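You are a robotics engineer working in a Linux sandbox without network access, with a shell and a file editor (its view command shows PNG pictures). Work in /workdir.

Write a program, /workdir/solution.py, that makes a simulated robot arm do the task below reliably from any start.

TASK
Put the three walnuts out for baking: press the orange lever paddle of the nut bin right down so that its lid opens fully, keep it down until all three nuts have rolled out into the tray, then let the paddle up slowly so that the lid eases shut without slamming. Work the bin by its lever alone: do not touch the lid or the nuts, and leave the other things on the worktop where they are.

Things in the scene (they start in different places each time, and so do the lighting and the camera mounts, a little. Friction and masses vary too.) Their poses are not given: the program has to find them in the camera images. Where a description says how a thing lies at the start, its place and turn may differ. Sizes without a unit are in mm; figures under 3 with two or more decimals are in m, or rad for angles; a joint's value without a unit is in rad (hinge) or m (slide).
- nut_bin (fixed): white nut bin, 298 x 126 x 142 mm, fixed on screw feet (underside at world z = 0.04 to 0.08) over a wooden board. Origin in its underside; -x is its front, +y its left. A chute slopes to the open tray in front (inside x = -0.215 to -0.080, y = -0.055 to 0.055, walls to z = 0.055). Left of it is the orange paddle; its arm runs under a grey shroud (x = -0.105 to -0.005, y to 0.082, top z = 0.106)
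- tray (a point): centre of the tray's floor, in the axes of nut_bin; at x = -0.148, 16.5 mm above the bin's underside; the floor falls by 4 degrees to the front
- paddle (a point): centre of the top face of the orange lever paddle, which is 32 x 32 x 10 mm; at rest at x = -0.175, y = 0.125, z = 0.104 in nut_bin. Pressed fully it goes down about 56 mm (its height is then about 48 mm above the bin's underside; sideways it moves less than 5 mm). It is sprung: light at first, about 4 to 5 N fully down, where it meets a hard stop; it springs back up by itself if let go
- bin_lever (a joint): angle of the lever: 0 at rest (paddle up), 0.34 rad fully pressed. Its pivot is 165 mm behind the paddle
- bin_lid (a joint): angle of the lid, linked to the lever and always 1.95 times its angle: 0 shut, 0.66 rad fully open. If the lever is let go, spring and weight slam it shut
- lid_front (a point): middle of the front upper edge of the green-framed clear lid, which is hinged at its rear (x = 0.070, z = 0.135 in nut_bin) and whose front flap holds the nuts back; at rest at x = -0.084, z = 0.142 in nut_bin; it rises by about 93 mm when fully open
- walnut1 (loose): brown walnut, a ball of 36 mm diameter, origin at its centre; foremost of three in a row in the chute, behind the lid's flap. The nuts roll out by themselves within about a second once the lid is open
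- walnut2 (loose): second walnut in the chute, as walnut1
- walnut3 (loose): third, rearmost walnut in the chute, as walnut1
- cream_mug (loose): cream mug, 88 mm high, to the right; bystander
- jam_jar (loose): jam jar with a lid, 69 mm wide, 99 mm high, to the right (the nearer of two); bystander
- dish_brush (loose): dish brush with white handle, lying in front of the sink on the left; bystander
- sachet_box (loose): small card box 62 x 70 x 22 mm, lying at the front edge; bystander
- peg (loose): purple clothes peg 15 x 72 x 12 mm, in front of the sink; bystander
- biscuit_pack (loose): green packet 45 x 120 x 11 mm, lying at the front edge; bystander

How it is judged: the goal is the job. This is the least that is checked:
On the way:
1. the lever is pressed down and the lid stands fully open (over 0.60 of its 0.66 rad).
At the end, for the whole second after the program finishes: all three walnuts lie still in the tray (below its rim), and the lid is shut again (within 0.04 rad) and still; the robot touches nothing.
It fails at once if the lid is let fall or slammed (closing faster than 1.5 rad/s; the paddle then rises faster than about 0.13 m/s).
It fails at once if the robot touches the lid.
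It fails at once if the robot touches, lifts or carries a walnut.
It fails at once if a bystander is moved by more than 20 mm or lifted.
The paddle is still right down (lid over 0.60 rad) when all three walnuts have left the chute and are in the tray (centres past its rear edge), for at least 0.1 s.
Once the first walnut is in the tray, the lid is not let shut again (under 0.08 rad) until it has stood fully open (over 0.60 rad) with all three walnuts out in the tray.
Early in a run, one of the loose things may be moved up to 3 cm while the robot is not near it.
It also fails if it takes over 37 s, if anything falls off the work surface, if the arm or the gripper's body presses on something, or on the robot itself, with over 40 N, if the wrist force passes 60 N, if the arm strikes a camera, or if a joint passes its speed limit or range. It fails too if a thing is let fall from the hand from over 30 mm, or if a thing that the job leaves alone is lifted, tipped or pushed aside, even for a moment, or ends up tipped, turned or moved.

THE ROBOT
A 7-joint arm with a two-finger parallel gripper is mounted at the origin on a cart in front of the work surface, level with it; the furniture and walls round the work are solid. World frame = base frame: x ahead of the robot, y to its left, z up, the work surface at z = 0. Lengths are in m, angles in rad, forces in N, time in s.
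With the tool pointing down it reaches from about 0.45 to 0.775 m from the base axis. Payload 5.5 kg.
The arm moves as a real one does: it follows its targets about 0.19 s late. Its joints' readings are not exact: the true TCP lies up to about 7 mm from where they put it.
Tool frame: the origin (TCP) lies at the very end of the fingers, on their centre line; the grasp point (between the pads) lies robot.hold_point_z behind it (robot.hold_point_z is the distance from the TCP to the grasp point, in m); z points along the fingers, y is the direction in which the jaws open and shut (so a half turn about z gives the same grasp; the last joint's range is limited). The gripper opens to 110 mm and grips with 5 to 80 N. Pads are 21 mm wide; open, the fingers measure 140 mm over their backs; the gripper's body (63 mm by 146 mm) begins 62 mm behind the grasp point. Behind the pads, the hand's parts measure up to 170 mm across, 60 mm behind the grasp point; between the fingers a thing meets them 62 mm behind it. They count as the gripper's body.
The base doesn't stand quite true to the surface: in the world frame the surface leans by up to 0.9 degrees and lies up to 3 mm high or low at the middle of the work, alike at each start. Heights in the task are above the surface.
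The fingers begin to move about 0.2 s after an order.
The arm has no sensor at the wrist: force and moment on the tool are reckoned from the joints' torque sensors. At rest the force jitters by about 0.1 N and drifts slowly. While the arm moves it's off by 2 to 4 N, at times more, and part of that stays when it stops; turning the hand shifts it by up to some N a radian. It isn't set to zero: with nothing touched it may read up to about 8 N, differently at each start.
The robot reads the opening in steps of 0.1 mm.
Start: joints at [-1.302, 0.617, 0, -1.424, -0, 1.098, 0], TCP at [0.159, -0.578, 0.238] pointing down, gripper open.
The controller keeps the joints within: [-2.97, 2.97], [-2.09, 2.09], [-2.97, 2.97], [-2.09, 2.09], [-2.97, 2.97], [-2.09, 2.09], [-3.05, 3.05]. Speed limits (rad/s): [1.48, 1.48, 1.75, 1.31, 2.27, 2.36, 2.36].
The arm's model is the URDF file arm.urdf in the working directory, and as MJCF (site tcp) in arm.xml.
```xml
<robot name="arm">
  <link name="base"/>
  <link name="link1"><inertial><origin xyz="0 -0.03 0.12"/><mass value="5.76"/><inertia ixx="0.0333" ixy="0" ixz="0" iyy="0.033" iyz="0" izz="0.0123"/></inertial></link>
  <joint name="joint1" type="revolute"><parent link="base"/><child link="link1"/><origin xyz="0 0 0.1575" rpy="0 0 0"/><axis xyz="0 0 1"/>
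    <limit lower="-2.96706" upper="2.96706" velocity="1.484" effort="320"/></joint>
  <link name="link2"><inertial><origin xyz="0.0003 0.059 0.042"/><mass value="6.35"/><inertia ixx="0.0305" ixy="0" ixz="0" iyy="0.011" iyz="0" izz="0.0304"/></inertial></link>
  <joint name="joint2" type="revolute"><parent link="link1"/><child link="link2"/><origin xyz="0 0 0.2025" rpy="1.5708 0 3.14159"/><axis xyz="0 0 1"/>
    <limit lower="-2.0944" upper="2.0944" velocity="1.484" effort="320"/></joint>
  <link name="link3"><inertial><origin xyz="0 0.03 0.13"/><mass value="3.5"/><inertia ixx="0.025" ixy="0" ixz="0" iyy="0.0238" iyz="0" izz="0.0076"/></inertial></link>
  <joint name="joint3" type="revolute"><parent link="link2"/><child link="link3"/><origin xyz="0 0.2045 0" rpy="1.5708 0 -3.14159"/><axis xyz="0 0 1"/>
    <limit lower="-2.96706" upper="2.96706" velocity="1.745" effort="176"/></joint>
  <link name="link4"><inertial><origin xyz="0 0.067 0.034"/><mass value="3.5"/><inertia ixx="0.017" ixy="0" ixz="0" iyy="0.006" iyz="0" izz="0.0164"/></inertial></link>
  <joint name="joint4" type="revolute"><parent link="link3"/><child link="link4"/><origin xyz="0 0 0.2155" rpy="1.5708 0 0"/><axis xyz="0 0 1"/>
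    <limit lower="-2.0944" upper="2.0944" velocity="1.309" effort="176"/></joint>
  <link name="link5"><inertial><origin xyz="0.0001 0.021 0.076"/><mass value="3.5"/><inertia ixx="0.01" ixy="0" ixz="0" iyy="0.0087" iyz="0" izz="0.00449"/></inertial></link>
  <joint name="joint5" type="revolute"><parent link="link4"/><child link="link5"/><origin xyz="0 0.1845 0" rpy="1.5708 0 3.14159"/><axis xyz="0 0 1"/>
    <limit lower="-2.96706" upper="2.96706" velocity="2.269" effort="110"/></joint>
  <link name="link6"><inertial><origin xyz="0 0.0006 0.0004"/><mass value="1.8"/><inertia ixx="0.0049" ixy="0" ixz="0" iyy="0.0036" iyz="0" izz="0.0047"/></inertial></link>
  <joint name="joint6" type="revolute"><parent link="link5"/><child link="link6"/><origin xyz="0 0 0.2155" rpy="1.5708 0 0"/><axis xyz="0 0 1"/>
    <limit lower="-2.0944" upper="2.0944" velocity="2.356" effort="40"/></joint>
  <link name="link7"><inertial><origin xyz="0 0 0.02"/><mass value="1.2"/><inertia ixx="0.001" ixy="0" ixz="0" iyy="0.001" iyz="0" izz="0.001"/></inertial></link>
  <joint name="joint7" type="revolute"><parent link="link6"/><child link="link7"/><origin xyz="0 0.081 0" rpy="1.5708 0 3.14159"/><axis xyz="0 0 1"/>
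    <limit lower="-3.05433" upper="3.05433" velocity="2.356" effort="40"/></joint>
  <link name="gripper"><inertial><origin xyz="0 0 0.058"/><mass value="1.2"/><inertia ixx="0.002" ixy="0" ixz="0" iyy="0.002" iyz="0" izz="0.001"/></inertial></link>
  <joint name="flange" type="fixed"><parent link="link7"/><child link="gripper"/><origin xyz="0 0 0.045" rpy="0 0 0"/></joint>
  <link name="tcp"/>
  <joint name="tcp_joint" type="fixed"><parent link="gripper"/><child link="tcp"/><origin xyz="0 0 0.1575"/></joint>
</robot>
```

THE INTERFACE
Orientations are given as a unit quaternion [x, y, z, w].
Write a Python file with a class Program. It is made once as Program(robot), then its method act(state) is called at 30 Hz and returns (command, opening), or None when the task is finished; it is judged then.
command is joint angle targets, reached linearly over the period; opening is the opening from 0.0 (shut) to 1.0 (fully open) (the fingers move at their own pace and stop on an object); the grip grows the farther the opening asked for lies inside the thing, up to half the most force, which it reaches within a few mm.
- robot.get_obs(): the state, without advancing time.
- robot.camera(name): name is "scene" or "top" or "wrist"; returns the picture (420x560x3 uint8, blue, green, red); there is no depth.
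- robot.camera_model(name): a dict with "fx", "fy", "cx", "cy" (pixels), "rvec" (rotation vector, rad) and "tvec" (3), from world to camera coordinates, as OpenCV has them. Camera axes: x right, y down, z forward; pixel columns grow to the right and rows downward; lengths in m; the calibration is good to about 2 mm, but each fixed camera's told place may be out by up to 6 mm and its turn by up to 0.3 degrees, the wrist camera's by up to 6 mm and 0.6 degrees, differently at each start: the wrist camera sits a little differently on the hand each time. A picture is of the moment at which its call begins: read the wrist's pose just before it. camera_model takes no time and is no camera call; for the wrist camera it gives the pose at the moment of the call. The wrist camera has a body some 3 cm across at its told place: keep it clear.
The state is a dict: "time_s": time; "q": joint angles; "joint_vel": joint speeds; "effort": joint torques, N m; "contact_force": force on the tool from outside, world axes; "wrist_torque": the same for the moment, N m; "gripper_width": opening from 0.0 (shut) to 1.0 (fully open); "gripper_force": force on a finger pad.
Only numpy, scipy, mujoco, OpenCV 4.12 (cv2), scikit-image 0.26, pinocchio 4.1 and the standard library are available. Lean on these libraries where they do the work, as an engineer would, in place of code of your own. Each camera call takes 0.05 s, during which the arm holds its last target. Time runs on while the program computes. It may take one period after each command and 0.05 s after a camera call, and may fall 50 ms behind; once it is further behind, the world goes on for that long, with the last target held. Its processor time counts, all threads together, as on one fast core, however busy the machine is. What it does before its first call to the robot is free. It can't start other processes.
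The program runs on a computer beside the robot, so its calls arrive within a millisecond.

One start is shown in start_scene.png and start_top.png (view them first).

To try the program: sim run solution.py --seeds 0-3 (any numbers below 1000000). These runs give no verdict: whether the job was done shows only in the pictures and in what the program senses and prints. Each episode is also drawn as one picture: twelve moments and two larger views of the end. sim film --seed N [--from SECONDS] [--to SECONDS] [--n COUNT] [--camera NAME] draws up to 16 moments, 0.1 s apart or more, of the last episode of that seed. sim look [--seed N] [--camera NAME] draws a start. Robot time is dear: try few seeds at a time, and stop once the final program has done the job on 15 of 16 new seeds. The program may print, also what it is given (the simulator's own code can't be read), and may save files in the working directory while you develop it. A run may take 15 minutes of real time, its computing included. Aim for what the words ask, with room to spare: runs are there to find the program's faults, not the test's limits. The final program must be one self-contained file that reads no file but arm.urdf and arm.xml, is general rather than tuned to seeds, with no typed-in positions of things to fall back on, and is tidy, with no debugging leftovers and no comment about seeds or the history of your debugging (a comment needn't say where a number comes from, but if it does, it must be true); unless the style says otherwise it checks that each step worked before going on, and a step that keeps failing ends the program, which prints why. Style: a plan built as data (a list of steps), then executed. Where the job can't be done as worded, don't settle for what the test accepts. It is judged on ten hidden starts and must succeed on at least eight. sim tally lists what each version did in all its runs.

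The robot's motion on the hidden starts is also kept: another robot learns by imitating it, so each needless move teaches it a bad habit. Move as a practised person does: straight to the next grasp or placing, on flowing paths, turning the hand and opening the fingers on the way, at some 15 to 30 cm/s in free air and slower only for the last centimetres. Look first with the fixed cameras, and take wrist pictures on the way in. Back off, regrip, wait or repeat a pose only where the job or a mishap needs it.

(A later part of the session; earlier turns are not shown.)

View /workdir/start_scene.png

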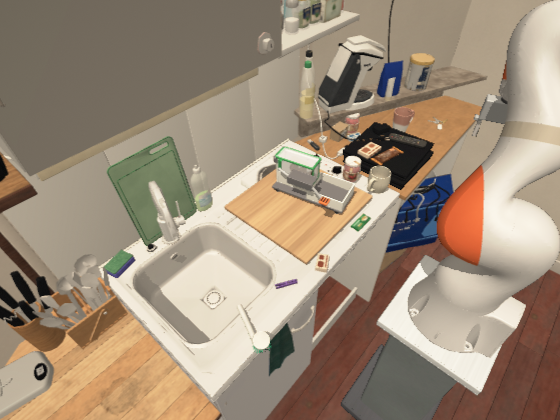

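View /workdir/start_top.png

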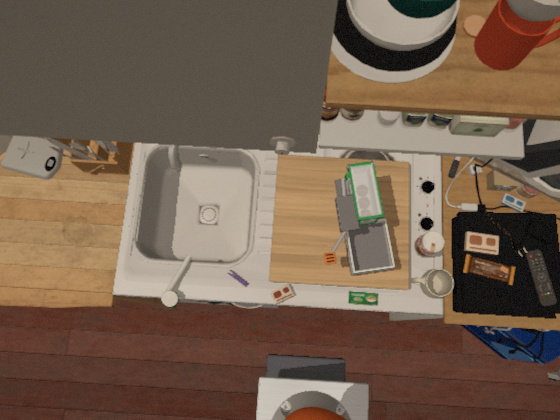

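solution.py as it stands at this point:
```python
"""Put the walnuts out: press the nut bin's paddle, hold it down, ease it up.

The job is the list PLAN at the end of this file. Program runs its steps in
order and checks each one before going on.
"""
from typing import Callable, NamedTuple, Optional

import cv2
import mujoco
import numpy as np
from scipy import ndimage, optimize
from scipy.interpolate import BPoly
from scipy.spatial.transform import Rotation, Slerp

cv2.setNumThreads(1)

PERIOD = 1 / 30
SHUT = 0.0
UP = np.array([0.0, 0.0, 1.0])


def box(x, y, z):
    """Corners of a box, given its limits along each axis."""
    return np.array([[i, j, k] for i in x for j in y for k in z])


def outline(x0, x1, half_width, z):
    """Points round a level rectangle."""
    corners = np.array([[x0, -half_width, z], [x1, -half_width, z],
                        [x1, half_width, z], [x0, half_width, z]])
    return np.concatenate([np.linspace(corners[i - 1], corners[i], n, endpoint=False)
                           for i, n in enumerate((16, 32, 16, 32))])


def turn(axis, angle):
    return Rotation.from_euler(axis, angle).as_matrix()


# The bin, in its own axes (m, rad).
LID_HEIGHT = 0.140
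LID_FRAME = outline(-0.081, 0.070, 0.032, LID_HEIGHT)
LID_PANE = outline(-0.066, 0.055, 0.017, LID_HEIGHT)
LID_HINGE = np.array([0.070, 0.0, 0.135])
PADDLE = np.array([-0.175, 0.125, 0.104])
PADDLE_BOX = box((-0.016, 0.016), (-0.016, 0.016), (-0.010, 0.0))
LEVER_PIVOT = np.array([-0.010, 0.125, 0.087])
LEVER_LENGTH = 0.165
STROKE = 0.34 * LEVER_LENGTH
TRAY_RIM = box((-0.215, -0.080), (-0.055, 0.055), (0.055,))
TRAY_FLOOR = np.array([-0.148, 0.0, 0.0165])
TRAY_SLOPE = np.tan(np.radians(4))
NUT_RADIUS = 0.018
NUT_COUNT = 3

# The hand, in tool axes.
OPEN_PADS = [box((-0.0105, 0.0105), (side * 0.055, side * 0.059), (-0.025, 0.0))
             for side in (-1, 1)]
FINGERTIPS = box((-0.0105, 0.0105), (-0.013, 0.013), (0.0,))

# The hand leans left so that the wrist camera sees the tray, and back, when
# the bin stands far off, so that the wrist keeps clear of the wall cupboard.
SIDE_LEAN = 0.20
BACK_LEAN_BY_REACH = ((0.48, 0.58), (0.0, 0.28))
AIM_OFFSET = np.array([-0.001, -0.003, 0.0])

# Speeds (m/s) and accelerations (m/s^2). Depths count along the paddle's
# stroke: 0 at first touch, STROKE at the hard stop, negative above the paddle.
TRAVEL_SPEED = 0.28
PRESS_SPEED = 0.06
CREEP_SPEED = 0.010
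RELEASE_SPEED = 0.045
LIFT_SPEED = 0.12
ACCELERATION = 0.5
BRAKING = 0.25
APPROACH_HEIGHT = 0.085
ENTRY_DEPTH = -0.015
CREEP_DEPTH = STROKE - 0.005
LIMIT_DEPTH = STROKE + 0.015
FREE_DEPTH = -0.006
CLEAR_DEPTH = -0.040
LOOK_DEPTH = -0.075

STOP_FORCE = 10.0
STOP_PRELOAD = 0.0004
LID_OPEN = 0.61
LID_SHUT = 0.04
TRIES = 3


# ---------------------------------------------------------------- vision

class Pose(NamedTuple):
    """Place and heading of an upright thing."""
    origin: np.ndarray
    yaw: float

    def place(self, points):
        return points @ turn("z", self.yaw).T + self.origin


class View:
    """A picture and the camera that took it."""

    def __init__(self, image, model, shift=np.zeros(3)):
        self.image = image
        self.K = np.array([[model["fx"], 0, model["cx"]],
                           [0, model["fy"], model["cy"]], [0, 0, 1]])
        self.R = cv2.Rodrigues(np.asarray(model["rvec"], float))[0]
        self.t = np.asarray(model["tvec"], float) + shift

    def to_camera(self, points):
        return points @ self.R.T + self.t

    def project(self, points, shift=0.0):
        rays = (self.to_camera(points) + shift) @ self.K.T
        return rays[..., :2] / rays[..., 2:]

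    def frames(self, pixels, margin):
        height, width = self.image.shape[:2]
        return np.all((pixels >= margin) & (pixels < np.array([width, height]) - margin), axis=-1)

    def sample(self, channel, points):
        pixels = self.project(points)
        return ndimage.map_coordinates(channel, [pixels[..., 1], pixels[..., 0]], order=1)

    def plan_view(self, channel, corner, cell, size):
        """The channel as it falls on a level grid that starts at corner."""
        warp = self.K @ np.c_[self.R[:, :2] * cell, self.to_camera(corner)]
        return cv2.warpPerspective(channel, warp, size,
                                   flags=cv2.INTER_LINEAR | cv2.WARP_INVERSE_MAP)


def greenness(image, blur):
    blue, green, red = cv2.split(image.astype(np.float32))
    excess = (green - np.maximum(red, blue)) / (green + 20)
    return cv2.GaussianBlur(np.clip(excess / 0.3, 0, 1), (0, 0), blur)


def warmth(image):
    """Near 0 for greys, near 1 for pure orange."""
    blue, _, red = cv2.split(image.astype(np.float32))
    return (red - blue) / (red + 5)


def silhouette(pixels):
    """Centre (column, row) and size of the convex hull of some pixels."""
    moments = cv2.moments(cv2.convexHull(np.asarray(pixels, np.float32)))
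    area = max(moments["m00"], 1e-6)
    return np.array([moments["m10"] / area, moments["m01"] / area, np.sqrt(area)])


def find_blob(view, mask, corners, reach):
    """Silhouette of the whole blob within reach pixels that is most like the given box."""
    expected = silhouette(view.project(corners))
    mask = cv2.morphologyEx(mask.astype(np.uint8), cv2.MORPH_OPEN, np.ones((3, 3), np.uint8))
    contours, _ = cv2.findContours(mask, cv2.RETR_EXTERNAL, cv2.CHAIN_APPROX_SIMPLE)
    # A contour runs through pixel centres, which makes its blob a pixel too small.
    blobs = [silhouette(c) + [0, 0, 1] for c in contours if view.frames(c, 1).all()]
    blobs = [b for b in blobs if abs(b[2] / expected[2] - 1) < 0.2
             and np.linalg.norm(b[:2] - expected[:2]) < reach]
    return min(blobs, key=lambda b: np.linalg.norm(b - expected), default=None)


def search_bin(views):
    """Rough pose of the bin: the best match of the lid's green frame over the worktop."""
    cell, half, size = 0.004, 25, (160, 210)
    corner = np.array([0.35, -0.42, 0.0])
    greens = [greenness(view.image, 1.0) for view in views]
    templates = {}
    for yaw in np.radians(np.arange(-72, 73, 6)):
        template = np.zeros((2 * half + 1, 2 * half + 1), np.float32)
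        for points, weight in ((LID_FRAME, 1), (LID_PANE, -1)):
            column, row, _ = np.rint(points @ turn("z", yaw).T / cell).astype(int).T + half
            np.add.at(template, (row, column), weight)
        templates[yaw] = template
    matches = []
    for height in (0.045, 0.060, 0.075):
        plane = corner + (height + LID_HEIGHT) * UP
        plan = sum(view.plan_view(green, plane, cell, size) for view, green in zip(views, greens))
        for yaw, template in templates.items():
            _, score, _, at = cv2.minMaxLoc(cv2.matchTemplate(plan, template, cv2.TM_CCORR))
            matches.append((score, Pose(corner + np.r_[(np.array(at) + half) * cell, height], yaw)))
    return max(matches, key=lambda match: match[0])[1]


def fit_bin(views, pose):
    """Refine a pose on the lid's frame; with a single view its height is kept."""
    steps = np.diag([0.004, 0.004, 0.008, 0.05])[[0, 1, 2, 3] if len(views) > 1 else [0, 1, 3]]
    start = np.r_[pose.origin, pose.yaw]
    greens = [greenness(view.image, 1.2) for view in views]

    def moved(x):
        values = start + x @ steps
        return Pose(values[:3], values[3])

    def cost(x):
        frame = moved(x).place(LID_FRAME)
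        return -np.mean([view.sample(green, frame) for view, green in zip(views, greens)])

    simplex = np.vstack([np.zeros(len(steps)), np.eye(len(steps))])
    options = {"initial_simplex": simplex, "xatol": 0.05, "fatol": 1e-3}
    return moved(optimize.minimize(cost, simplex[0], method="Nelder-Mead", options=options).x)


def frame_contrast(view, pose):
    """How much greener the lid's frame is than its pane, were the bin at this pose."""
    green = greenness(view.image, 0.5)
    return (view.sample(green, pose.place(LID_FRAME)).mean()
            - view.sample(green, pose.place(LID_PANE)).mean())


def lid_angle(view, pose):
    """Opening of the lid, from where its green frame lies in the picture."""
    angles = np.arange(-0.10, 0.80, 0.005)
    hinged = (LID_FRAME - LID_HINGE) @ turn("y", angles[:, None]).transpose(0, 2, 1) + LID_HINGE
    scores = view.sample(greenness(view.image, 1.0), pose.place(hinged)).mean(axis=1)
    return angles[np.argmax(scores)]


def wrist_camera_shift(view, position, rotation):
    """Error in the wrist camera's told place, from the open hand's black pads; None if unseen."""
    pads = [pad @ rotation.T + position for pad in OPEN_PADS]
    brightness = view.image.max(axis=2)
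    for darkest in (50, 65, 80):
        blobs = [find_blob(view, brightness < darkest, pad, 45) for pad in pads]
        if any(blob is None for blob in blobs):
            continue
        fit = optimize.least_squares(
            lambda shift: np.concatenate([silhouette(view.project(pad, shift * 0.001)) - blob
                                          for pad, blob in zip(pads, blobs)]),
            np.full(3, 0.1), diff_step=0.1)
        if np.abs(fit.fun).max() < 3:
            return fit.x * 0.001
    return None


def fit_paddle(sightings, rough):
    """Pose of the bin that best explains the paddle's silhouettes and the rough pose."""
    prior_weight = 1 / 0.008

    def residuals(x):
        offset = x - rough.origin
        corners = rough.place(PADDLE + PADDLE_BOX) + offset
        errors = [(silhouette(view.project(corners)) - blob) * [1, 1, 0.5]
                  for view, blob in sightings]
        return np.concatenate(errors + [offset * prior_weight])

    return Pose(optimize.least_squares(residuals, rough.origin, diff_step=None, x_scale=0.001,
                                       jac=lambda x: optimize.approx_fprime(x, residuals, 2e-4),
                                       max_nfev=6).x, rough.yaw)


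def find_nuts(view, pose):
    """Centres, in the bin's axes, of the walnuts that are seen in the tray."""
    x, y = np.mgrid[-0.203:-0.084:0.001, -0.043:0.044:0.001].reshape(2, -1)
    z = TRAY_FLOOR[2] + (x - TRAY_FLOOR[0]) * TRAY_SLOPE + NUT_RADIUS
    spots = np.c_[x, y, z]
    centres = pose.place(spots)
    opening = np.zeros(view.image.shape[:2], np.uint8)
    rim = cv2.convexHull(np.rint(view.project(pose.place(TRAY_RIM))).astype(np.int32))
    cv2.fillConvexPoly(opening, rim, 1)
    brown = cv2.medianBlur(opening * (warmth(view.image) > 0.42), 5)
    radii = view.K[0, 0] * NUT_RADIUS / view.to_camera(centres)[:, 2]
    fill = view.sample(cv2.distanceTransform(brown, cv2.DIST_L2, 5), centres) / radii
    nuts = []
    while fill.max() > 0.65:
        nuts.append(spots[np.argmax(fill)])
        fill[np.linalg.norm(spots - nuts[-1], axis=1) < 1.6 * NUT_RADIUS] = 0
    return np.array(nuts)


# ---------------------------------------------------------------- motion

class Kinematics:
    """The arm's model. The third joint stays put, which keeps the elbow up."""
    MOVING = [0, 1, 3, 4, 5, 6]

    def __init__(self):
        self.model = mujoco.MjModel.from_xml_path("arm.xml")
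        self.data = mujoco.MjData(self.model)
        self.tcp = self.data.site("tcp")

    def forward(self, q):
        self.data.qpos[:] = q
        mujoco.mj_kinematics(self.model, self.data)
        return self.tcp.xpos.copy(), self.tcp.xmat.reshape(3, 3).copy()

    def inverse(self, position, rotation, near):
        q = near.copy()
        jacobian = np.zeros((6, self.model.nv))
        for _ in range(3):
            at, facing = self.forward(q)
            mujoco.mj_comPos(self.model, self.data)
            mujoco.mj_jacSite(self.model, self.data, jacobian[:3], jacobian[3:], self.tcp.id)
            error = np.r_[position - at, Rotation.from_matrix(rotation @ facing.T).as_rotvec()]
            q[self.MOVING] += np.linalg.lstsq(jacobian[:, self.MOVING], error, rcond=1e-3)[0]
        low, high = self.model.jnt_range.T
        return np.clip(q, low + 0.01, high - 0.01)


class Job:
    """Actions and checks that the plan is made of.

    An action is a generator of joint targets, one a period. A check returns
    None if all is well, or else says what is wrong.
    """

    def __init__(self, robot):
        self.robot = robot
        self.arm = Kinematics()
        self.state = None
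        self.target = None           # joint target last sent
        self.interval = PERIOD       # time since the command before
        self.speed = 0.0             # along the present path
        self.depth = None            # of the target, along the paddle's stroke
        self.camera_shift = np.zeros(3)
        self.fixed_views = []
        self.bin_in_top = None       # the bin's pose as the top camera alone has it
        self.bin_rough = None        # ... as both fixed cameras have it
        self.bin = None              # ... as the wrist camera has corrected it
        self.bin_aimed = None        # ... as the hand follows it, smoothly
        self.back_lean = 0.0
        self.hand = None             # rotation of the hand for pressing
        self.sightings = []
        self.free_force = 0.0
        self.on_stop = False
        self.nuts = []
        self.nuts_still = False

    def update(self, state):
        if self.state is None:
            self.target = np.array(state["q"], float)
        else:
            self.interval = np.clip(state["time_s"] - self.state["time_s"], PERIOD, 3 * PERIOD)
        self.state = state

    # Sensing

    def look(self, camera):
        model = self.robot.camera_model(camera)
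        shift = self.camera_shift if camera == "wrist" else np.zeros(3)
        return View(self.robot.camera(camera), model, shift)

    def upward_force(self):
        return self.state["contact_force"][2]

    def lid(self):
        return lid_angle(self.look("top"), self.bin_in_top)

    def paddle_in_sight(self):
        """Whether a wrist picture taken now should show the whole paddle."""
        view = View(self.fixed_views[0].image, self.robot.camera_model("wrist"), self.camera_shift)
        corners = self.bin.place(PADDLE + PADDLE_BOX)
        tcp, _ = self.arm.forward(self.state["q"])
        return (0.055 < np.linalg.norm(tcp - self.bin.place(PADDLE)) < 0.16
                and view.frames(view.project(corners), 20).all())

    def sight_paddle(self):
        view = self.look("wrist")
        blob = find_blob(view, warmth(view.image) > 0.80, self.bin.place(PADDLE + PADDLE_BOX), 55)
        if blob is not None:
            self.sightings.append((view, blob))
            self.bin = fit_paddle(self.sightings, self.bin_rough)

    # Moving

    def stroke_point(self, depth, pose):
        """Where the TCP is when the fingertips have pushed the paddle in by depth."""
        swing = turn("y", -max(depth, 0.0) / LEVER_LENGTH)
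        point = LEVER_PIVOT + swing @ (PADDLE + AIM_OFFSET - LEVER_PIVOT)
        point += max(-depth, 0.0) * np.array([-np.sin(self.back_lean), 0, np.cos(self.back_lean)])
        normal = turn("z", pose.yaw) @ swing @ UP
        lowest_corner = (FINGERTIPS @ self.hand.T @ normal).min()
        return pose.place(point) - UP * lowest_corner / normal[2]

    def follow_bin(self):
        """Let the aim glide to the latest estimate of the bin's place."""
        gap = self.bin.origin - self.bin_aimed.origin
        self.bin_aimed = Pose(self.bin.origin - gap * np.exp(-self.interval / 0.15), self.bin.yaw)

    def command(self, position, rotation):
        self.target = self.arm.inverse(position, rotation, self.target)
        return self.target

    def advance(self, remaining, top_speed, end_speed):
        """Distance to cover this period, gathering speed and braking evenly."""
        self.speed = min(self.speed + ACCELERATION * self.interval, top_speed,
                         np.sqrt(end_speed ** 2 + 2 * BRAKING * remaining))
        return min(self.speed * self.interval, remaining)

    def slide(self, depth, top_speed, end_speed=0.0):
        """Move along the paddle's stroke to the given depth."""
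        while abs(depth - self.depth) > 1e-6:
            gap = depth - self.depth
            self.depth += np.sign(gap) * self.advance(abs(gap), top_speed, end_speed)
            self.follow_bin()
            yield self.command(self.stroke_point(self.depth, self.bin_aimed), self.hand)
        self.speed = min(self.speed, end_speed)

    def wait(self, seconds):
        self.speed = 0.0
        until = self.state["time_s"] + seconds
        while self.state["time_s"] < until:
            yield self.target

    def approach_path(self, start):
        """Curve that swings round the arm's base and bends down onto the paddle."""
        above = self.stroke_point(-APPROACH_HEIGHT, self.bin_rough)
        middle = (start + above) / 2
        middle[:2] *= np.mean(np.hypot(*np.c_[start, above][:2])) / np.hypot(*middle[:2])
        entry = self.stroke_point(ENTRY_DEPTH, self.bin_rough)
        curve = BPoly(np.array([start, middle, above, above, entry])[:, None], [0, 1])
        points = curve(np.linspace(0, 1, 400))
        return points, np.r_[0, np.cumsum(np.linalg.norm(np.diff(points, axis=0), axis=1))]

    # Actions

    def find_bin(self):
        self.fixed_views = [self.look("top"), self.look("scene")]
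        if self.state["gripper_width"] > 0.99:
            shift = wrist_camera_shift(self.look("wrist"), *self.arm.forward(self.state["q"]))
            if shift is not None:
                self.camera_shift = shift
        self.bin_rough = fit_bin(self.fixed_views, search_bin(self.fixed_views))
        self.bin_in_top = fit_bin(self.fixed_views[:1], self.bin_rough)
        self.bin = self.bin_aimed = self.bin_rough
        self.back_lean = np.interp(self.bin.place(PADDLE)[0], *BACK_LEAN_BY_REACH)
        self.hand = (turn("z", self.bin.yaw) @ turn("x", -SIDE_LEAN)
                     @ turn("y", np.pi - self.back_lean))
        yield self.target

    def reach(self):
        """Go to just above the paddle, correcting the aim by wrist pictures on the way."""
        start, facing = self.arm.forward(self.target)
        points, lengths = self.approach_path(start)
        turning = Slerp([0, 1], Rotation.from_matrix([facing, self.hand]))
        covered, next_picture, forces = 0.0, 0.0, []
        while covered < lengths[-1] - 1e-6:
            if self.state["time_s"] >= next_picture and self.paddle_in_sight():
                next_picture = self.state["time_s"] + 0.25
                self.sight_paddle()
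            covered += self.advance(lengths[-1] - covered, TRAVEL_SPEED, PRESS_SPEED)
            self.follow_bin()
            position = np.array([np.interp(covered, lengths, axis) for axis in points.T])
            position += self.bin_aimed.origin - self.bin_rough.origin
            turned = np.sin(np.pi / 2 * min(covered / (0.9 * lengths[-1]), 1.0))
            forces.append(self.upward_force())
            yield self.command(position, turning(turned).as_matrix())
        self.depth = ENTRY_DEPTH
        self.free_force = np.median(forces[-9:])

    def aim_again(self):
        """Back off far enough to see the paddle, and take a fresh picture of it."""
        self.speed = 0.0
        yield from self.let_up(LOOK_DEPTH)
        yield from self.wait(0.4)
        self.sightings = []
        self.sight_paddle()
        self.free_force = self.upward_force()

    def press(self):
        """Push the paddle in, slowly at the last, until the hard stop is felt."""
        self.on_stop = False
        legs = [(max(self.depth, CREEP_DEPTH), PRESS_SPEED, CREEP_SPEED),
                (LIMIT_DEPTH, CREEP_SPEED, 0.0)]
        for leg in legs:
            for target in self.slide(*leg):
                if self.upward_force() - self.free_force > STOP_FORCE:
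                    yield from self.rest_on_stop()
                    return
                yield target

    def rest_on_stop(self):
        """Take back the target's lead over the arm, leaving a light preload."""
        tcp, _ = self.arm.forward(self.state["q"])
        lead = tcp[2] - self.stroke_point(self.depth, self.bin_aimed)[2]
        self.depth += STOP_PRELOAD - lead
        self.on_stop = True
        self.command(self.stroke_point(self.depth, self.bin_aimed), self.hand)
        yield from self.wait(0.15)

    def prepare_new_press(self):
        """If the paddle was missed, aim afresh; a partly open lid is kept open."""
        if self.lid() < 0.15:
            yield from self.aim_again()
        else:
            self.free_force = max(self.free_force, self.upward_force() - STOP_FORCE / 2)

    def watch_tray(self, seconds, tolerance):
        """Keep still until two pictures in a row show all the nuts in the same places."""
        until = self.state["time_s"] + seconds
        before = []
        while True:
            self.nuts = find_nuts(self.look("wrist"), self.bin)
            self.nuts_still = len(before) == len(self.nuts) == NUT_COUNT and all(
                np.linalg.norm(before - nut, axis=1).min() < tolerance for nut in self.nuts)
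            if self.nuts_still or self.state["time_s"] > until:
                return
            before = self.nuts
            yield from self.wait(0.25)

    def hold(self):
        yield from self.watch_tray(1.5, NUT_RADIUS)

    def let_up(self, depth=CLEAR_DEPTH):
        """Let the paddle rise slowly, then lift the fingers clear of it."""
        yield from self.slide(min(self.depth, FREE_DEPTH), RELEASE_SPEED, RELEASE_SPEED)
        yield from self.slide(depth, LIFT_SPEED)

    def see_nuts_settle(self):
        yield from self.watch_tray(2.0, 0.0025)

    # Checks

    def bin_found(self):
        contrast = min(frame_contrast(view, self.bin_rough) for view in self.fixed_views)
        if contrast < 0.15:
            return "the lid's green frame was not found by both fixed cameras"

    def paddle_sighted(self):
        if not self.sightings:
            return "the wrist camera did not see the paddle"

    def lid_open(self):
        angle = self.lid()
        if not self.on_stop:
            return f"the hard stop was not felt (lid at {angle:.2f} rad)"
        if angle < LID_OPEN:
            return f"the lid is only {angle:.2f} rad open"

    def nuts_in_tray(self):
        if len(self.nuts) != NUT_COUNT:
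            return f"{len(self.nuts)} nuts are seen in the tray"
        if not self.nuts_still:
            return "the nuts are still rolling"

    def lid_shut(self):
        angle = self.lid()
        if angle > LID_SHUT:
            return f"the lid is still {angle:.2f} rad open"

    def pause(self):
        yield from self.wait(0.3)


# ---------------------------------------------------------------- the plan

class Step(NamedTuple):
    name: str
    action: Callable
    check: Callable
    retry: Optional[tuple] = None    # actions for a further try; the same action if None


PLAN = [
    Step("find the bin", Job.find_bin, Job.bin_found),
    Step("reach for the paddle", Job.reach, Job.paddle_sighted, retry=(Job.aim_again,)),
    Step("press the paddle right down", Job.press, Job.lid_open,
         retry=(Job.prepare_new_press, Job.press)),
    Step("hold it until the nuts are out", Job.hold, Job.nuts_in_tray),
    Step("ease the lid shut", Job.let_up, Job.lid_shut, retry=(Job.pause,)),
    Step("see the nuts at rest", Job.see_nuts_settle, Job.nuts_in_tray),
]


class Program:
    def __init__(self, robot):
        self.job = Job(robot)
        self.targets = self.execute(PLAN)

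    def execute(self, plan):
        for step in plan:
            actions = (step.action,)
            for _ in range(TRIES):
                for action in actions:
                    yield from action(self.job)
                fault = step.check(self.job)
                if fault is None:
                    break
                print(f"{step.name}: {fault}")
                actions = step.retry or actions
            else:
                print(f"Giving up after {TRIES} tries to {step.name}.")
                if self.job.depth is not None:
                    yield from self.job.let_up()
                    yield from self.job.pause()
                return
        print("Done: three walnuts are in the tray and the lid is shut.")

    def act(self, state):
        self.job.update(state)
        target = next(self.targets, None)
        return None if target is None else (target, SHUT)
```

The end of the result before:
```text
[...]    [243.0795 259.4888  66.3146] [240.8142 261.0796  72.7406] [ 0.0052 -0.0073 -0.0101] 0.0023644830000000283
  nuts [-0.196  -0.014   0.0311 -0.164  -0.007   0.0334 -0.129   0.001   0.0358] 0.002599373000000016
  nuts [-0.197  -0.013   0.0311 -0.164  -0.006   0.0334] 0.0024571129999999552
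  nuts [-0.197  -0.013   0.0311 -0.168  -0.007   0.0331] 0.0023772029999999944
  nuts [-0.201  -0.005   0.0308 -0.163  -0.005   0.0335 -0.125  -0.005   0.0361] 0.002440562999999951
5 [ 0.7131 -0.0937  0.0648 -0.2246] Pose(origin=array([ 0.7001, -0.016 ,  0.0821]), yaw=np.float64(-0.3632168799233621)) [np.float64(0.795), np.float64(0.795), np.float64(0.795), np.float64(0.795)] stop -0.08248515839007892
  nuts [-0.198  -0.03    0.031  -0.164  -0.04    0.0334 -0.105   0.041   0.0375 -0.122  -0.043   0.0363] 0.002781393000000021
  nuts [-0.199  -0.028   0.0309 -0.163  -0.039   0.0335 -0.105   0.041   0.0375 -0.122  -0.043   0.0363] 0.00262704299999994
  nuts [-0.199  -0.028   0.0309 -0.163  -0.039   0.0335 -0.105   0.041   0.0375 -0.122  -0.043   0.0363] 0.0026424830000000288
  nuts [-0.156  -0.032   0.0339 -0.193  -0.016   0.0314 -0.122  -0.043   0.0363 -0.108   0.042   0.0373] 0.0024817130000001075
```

```bash
cd /workdir; cat > off2.py <<'E'
import pickle
from solution import *
K=Kinematics();ims=[]
def draw(v,pts,mask):
    uv=v.project(pts);c=np.maximum((uv.mean(0)-[60,60]).astype(int),0)
    im=cv2.resize(v.image[c[1]:c[1]+120,c[0]:c[0]+120],None,fx=4,fy=4,interpolation=cv2.INTER_NEAREST)
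    m=cv2.resize(mask[c[1]:c[1]+120,c[0]:c[0]+120].astype(np.uint8),None,fx=4,fy=4,interpolation=cv2.INTER_NEAREST)
    cv2.drawContours(im,cv2.findContours(m,cv2.RETR_LIST,cv2.CHAIN_APPROX_NONE)[0],-1,(0,255,0),1)
    for p in uv: cv2.circle(im,tuple(((p-c+.5)*4).astype(int)),3,(255,0,255),-1)
    ims.append(im)
for i in (0,2,5,9):
    d=pickle.load(open(f'data/g{i}.pkl','rb'));w=View(*d['wrist']);pos,R=K.forward(d['st']['q']);w=View(*d['wrist'],wrist_camera_shift(w,pos,R))
    for pad in OPEN_PADS: draw(w,pad@R.T+pos,w.image.max(2)<50)
for i,sd in enumerate((1,0,4)):
    pose,log,pics=pickle.load(open(f'data/e{i}.pkl','rb'));p=Pose(pose[:3],pose[3])
    for x in pics[2:4]:
        v=View(x[2],x[3]);b=find_blob(v,warmth(v.image)>.8,p.place(PADDLE+PADDLE_BOX),55);f=fit_paddle([(v,b)],p)
        draw(v,f.place(PADDLE+PADDLE_BOX),warmth(v.image)>.8)
ims=ims[:8]+ims[-4:]
cv2.imwrite('a.png',np.vstack([np.hstack(ims[i:i+4]) for i in (0,4,8)]))
E
python3 off2.py
```

View /workdir/a.png

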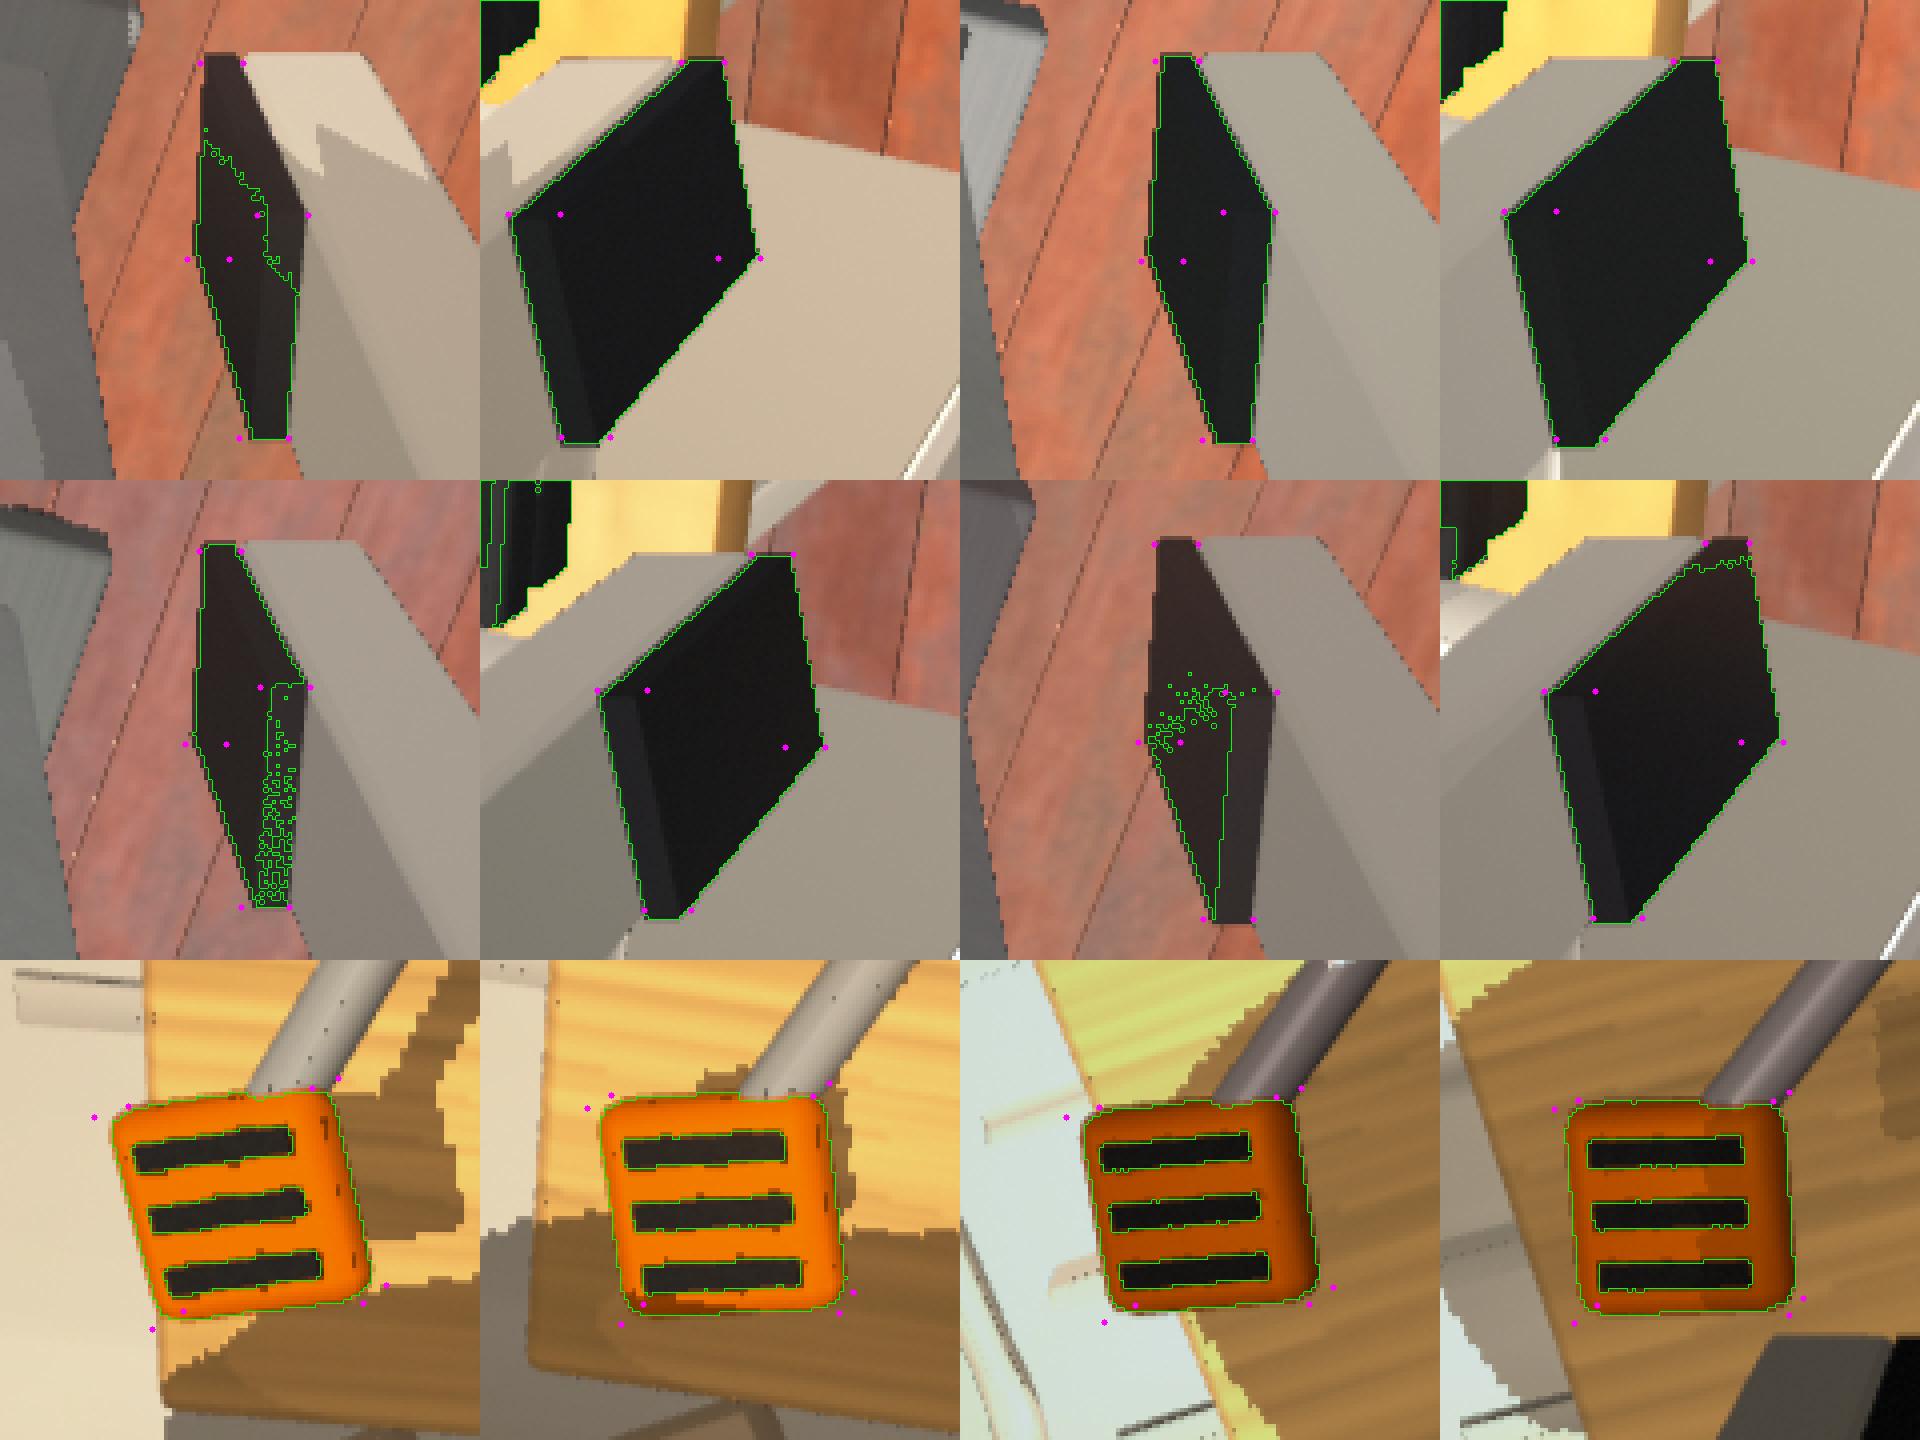

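```bash
cd /workdir; cat > off3.py <<'E'
import pickle
from solution import *
np.set_printoptions(precision=2,suppress=True,linewidth=150)
K=Kinematics();D=[]
for i in range(12):
    d=pickle.load(open(f'data/g{i}.pkl','rb'));w=View(*d['wrist']);pos,R=K.forward(d['st']['q'])
    D.append((w,pos,R,[find_blob(w,w.image[...,1]<62,p@R.T+pos,45) for p in OPEN_PADS]))
    print([find_blob(w,w.image[...,1]<th,OPEN_PADS[0]@R.T+pos,45) for th in (52,62,72)])
def res(x):
    hw,t,l=x[:3]*1e-3;r=[]
    for k,(w,pos,R,bl) in enumerate(D):
        for s,b in zip((-1,1),bl):
            r.append(silhouette(w.project(box((-hw,hw),(s*.055,s*(.055+t)),(-l,0))@R.T+pos,x[3+3*k:6+3*k]*1e-3))-b)
    return np.concatenate(r+[(x[[0,2]]-[10.5,25])*1])
f=optimize.least_squares(res,np.r_[10.5,4,25,np.zeros(36)],jac=lambda x:optimize.approx_fprime(x,res,.05))
print(f.x[:3],f.x[3:].reshape(-1,3),f.x[3:].reshape(-1,3).mean(0),f.fun[:-2].reshape(-1,6))
E
python3 off3.py
```

```text
[array([370.46, 327.32,  43.2 ]), array([370.47, 327.07,  43.43]), array([370.52, 327.09,  43.56])]
[array([388.32, 329.88,  46.08]), array([388.35, 329.77,  46.29]), array([388.29, 329.77,  46.41])]
[array([384.47, 322.51,  45.88]), array([384.59, 322.38,  46.18]), array([384.59, 322.22,  46.32])]
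[array([383.23, 330.38,  44.38]), array([383.23, 330.38,  44.38]), array([383.17, 330.18,  44.69])]
[array([385.33, 305.21,  44.58]), array([385.49, 305.35,  44.85]), array([385.46, 305.15,  44.95])]
[array([379.33, 309.32,  42.7 ]), array([379.41, 309.13,  42.92]), array([379.51, 308.97,  43.3 ])]
[array([378.29, 321.98,  44.69]), array([378.29, 321.97,  44.69]), array([378.32, 321.76,  45.01])]
[array([390.79, 326.7 ,  47.33]), array([390.82, 326.56,  47.55]), array([390.8 , 326.52,  47.58])]
[array([376.57, 326.06,  44.26]), array([376.64, 326.17,  44.38]), array([376.64, 326.15,  44.39])]
[array([390.29, 322.19,  45.94]), array([390.35, 321.98,  46.27]), array([390.46, 321.95,  46.49])]
[array([384.28, 326.79,  42.5 ]), array([384.73, 328.92,  43.9 ]), array([384.71, 328.71,  44.01])]
[array([368.74, 323.48,  42.09]), array([368.76, 323.25,  42.37]), array([368.76, 323.24,  42.38])]
[11.02  3.11 25.19] [[-3.57  2.7  -2.04]
 [ 2.31  3.67 -2.88]
 [ 0.63  0.47 -4.46]
 [ 1.4   3.93  0.51]
 [ 1.96 -4.75 -0.48]
 [ 0.55 -2.11  2.43]
 [-1.11  0.78 -2.95]
 [ 2.3   1.48 -6.04]
 [-1.56  1.74 -2.39]
 [ 2.92  0.52 -3.12]
 [ 2.28  4.07  1.88]
 [-3.31  2.66  1.79]] [ 0.4   1.26 -1.48] [[-0.01  0.56  0.12 -0.02 -0.56 -0.13]
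 [ 0.04  1.33 -0.13 -0.01 -1.33  0.01]
 [ 0.    0.64 -0.08  0.03 -0.64  0.13]
 [-0.06 -1.38  0.02  0.08  1.38  0.29]
 [ 0.05 -0.67 -0.14 -0.04  0.67 -0.07]
 [-0.02  1.08  0.2  -0.01 -1.08 -0.17]
 [ 0.02  0.74  0.1  -0.05 -0.74 -0.24]
 [ 0.03  0.82 -0.06 -0.02 -0.82 -0.06]
 [-0.01 -1.06  0.05 -0.    1.06 -0.01]
 [-0.03  0.07  0.11  0.02 -0.07  0.  ]
 [-0.04 -0.68  0.26 -0.01  0.68 -0.17]
 [ 0.06  1.09 -0.22 -0.02 -1.09  0.01]]
```

```bash
cd /workdir; python3 - <<'E'
s=open('solution.py').read()
def rep(a,b):
    global s
    assert s.count(a)==1,a
    s=s.replace(a,b)
rep('''def turn(axis''','''def rounded(corners, radius):
    """Points on the surface of a box whose edges are rounded off."""
    centre = corners.mean(axis=0)
    directions = box(*[(-1, 0, 1)] * 3)
    directions = directions[directions.any(axis=1)]
    ball = radius * directions / np.linalg.norm(directions, axis=1, keepdims=True)
    return np.concatenate([c - radius * np.sign(c - centre) + ball for c in corners])


def turn(axis''')
rep('PADDLE_BOX = box((-0.016, 0.016), (-0.016, 0.016), (-0.010, 0.0))','PADDLE_SHAPE = PADDLE + rounded(box((-0.016, 0.016), (-0.016, 0.016), (-0.010, 0.0)), 0.004)')
s=s.replace('PADDLE + PADDLE_BOX','PADDLE_SHAPE')
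rep('box((-0.0105, 0.0105), (side * 0.055, side * 0.059)','box((-0.011, 0.011), (side * 0.055, side * 0.058)')
rep('FINGERTIPS = box((-0.0105, 0.0105), (-0.013, 0.013), (0.0,))','''FINGERTIPS = box((-0.011, 0.011), (-0.013, 0.013), (0.0,))
FINGERS = box((-0.014, 0.014), (-0.016, 0.016), (-0.060, 0.002))''')
rep('''class View:
    """A picture and the camera that took it."""

    def __init__(self, image, model, shift=np.zeros(3)):
        self.image = image
''','''class View:
    """A camera's geometry at one moment, and its picture if one was taken."""

    def __init__(self, model, shift=0.0, image=None):
        self.image = image
''')
rep('''        height, width = self.image.shape[:2]
        return np.all((pixels >= margin) & (pixels < np.array([width, height]) - margin), axis=-1)
''','''        return np.all((pixels >= margin) & (pixels < PICTURE_SIZE - margin))
''')
rep('UP = np','PICTURE_SIZE = np.array([560, 420])\nUP = np')
rep('if view.frames(c, 1).all()]','if view.frames(c, 1)]')
rep('''def silhouette(pixels):''','''def hull(pixels):
    return cv2.convexHull(np.asarray(pixels, np.float32))


def silhouette(pixels):''')
rep('cv2.moments(cv2.convexHull(np.asarray(pixels, np.float32)))','cv2.moments(hull(pixels))')
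rep('''def find_blob(view, mask, corners, reach):
    """Silhouette of the whole blob within reach pixels that is most like the given box."""
    expected = silhouette(view.project(corners))''','''def find_blob(view, mask, shape, reach):
    """Silhouette of the whole blob within reach pixels that is most like the given shape."""
    expected = silhouette(view.project(shape))''')
rep('''    brightness = view.image.max(axis=2)
    for darkest in (50, 65, 80):
        blobs = [find_blob(view, brightness < darkest, pad, 45) for pad in pads]
        if any(blob is None for blob in blobs):
            continue
        fit = optimize.least_squares(
            lambda shift: np.concatenate([silhouette(view.project(pad, shift * 0.001)) - blob
                                          for pad, blob in zip(pads, blobs)]),
            np.full(3, 0.1), diff_step=0.1)
        if np.abs(fit.fun).max() < 3:
            return fit.x * 0.001
''','''    for level in (62, 45, 80):
        blobs = [find_blob(view, view.image[..., 1] < level, pad, 45) for pad in pads]
        if any(blob is None for blob in blobs):
            continue
        fit = fit_offset(lambda shift: np.concatenate(
            [silhouette(view.project(pad, shift)) - blob for pad, blob in zip(pads, blobs)]))
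        if np.abs(fit.fun).max() < 3:
            return fit.x
''')
rep('''def search_bin(''','''def fit_offset(residuals):
    """Least-squares fit of a small displacement."""
    return optimize.least_squares(residuals, np.zeros(3), method="lm", max_nfev=8,
                                  jac=lambda x: optimize.approx_fprime(x, residuals, 2e-4))


def search_bin(''')
a=s.index('    prior_weight = 1');b=s.index('def find_nuts')
s=s[:a]+'''    shape = rough.place(PADDLE_SHAPE)

    def residuals(offset):
        errors = [silhouette(view.project(shape + offset)) - blob for view, blob in sightings]
        return np.concatenate(errors + [offset / ROUGH_POSE_ERROR])

    return Pose(rough.origin + fit_offset(residuals).x, rough.yaw)


'''+s[b:]
rep('STOP_FORCE = 10.0','ROUGH_POSE_ERROR = 0.010\nSTOP_FORCE = 10.0')
rep('''    rim = cv2.convexHull(np.rint(view.project(pose.place(TRAY_RIM))).astype(np.int32))
    cv2.fillConvexPoly(opening, rim, 1)''','''    cv2.fillConvexPoly(opening, hull(view.project(pose.place(TRAY_RIM))).astype(np.int32), 1)''')
rep('''        shift = self.camera_shift if camera == "wrist" else np.zeros(3)
        return View(self.robot.camera(camera), model, shift)''','''        shift = self.camera_shift if camera == "wrist" else 0.0
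        return View(model, shift, self.robot.camera(camera))''')
a=s.index('        view = View(self.fixed_views[0]');b=s.index('    def sight_paddle')
s=s[:a]+'''        tcp, facing = self.arm.forward(self.state["q"])
        if np.linalg.norm(tcp - self.bin.place(PADDLE)) > 0.16:
            return False
        view = View(self.robot.camera_model("wrist"), self.camera_shift)
        paddle = view.project(self.bin.place(PADDLE_SHAPE))
        fingers = view.project(FINGERS @ facing.T + tcp)
        hidden, _ = cv2.intersectConvexConvex(hull(paddle), hull(fingers))
        return hidden <= 0 and view.frames(paddle, 20)

'''+s[b:]
rep('''        return lid_angle(self.look("top"), self.bin_in_top)''','''        return lid_angle(self.look("top"), self.bin_in_top)''')
rep('''        angle = self.lid()
        if angle > LID_SHUT:''','''        angle = self.lid() - lid_angle(self.fixed_views[0], self.bin_in_top)
        if angle > LID_SHUT:''')
open('solution.py','w').write(s)
E
cat > kin.py <<'E'
# kinematic dry run over extreme bin poses
from solution import *
import itertools
np.set_printoptions(precision=3,suppress=True,linewidth=150)
class J(Job):
    def paddle_in_sight(s): return False
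for x,yaw,y,z in itertools.product((.645,.72),(-.45,.3),(-.19,.02),(.04,.085)):
    j=J(None);j.update(dict(q=np.array([-1.302,.617,0,-1.424,0,1.098,0]),time_s=0,contact_force=np.zeros(3)))
    j.bin=j.bin_rough=j.bin_aimed=Pose(np.array([x,y,z]),yaw)
    j.back_lean=np.interp(j.bin.place(PADDLE)[0],*BACK_LEAN_BY_REACH);j.hand=turn('z',yaw)@turn('x',-SIDE_LEAN)@turn('y',np.pi-j.back_lean)
    Q=np.array(list(itertools.chain(j.reach(),j.press())));cl=9;lid=9
    for q in Q:
        p,R=j.arm.forward(q);w=j.arm.data.body('link6').xpos;e=j.arm.data.body('link4').xpos
        for u in np.linspace(0,1,10):
            c=w+(e-w)*u;cl=min(cl,np.hypot(max(.61-c[0],0),max(.605-c[2],0)),np.linalg.norm(c-[.585,.117,.67])-.02)
        for pts in (box((-.032,.032),np.linspace(-.085,.085,9),(-.072,))@R.T+p,FINGERS@R.T+p):
            b=(pts-j.bin.origin)@turn('z',yaw);lid=min(lid,np.linalg.norm(np.maximum(0,np.abs(b-[-.008,0,.071])-[.08,.04,.071]),axis=1).min())
    print(j.bin.place(PADDLE),yaw,'n',len(Q),'q4',Q[:,3].min().round(2),'v',(np.abs(np.diff(Q,axis=0)).max(0)*30).max().round(2),'cupboard',round(cl,3),'lid',round(lid,3),R[:,2])
E
python3 kin.py
```

```text
[ 0.542 -0.001  0.144] -0.45 n 192 q4 -1.91 v 0.66 cupboard 0.16 lid 0.062 [ 0.07  -0.251 -0.965]
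[ 0.542 -0.001  0.189] -0.45 n 192 q4 -1.88 v 0.65 cupboard 0.131 lid 0.062 [ 0.07  -0.251 -0.965]
[0.542 0.209 0.144] -0.45 n 212 q4 -1.94 v 0.68 cupboard 0.155 lid 0.056 [ 0.07  -0.251 -0.965]
[0.542 0.209 0.189] -0.45 n 212 q4 -1.91 v 0.68 cupboard 0.127 lid 0.048 [ 0.07  -0.251 -0.965]
[ 0.441 -0.122  0.144] 0.3 n 175 q4 -2.03 v 0.72 cupboard 0.225 lid 0.05 [ 0.059 -0.19  -0.98 ]
[ 0.441 -0.122  0.189] 0.3 n 175 q4 -2.02 v 0.73 cupboard 0.205 lid 0.05 [ 0.059 -0.19  -0.98 ]
[0.441 0.088 0.144] 0.3 n 195 q4 -2.07 v 0.73 cupboard 0.221 lid 0.05 [ 0.059 -0.19  -0.98 ]
[0.441 0.088 0.189] 0.3 n 195 q4 -2.03 v 0.73 cupboard 0.194 lid 0.05 [ 0.059 -0.19  -0.98 ]
[ 0.617 -0.001  0.144] -0.45 n 196 q4 -1.88 v 0.63 cupboard 0.142 lid 0.071 [ 0.166 -0.292 -0.942]
[ 0.617 -0.001  0.189] -0.45 n 196 q4 -1.85 v 0.63 cupboard 0.106 lid 0.071 [ 0.166 -0.292 -0.942]
[0.617 0.209 0.144] -0.45 n 216 q4 -1.92 v 0.66 cupboard 0.138 lid 0.07 [ 0.166 -0.292 -0.942]
[0.617 0.209 0.189] -0.45 n 216 q4 -1.89 v 0.66 cupboard 0.103 lid 0.064 [ 0.166 -0.292 -0.942]
[ 0.516 -0.122  0.144] 0.3 n 179 q4 -1.91 v 0.73 cupboard 0.192 lid 0.057 [ 0.154 -0.159 -0.975]
[ 0.516 -0.122  0.189] 0.3 n 179 q4 -1.88 v 0.73 cupboard 0.168 lid 0.057 [ 0.154 -0.159 -0.975]
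[0.516 0.088 0.144] 0.3 n 199 q4 -2.0 v 0.66 cupboard 0.189 lid 0.057 [ 0.154 -0.159 -0.975]
[0.516 0.088 0.189] 0.3 n 198 q4 -1.97 v 0.66 cupboard 0.166 lid 0.057 [ 0.154 -0.159 -0.975]
```

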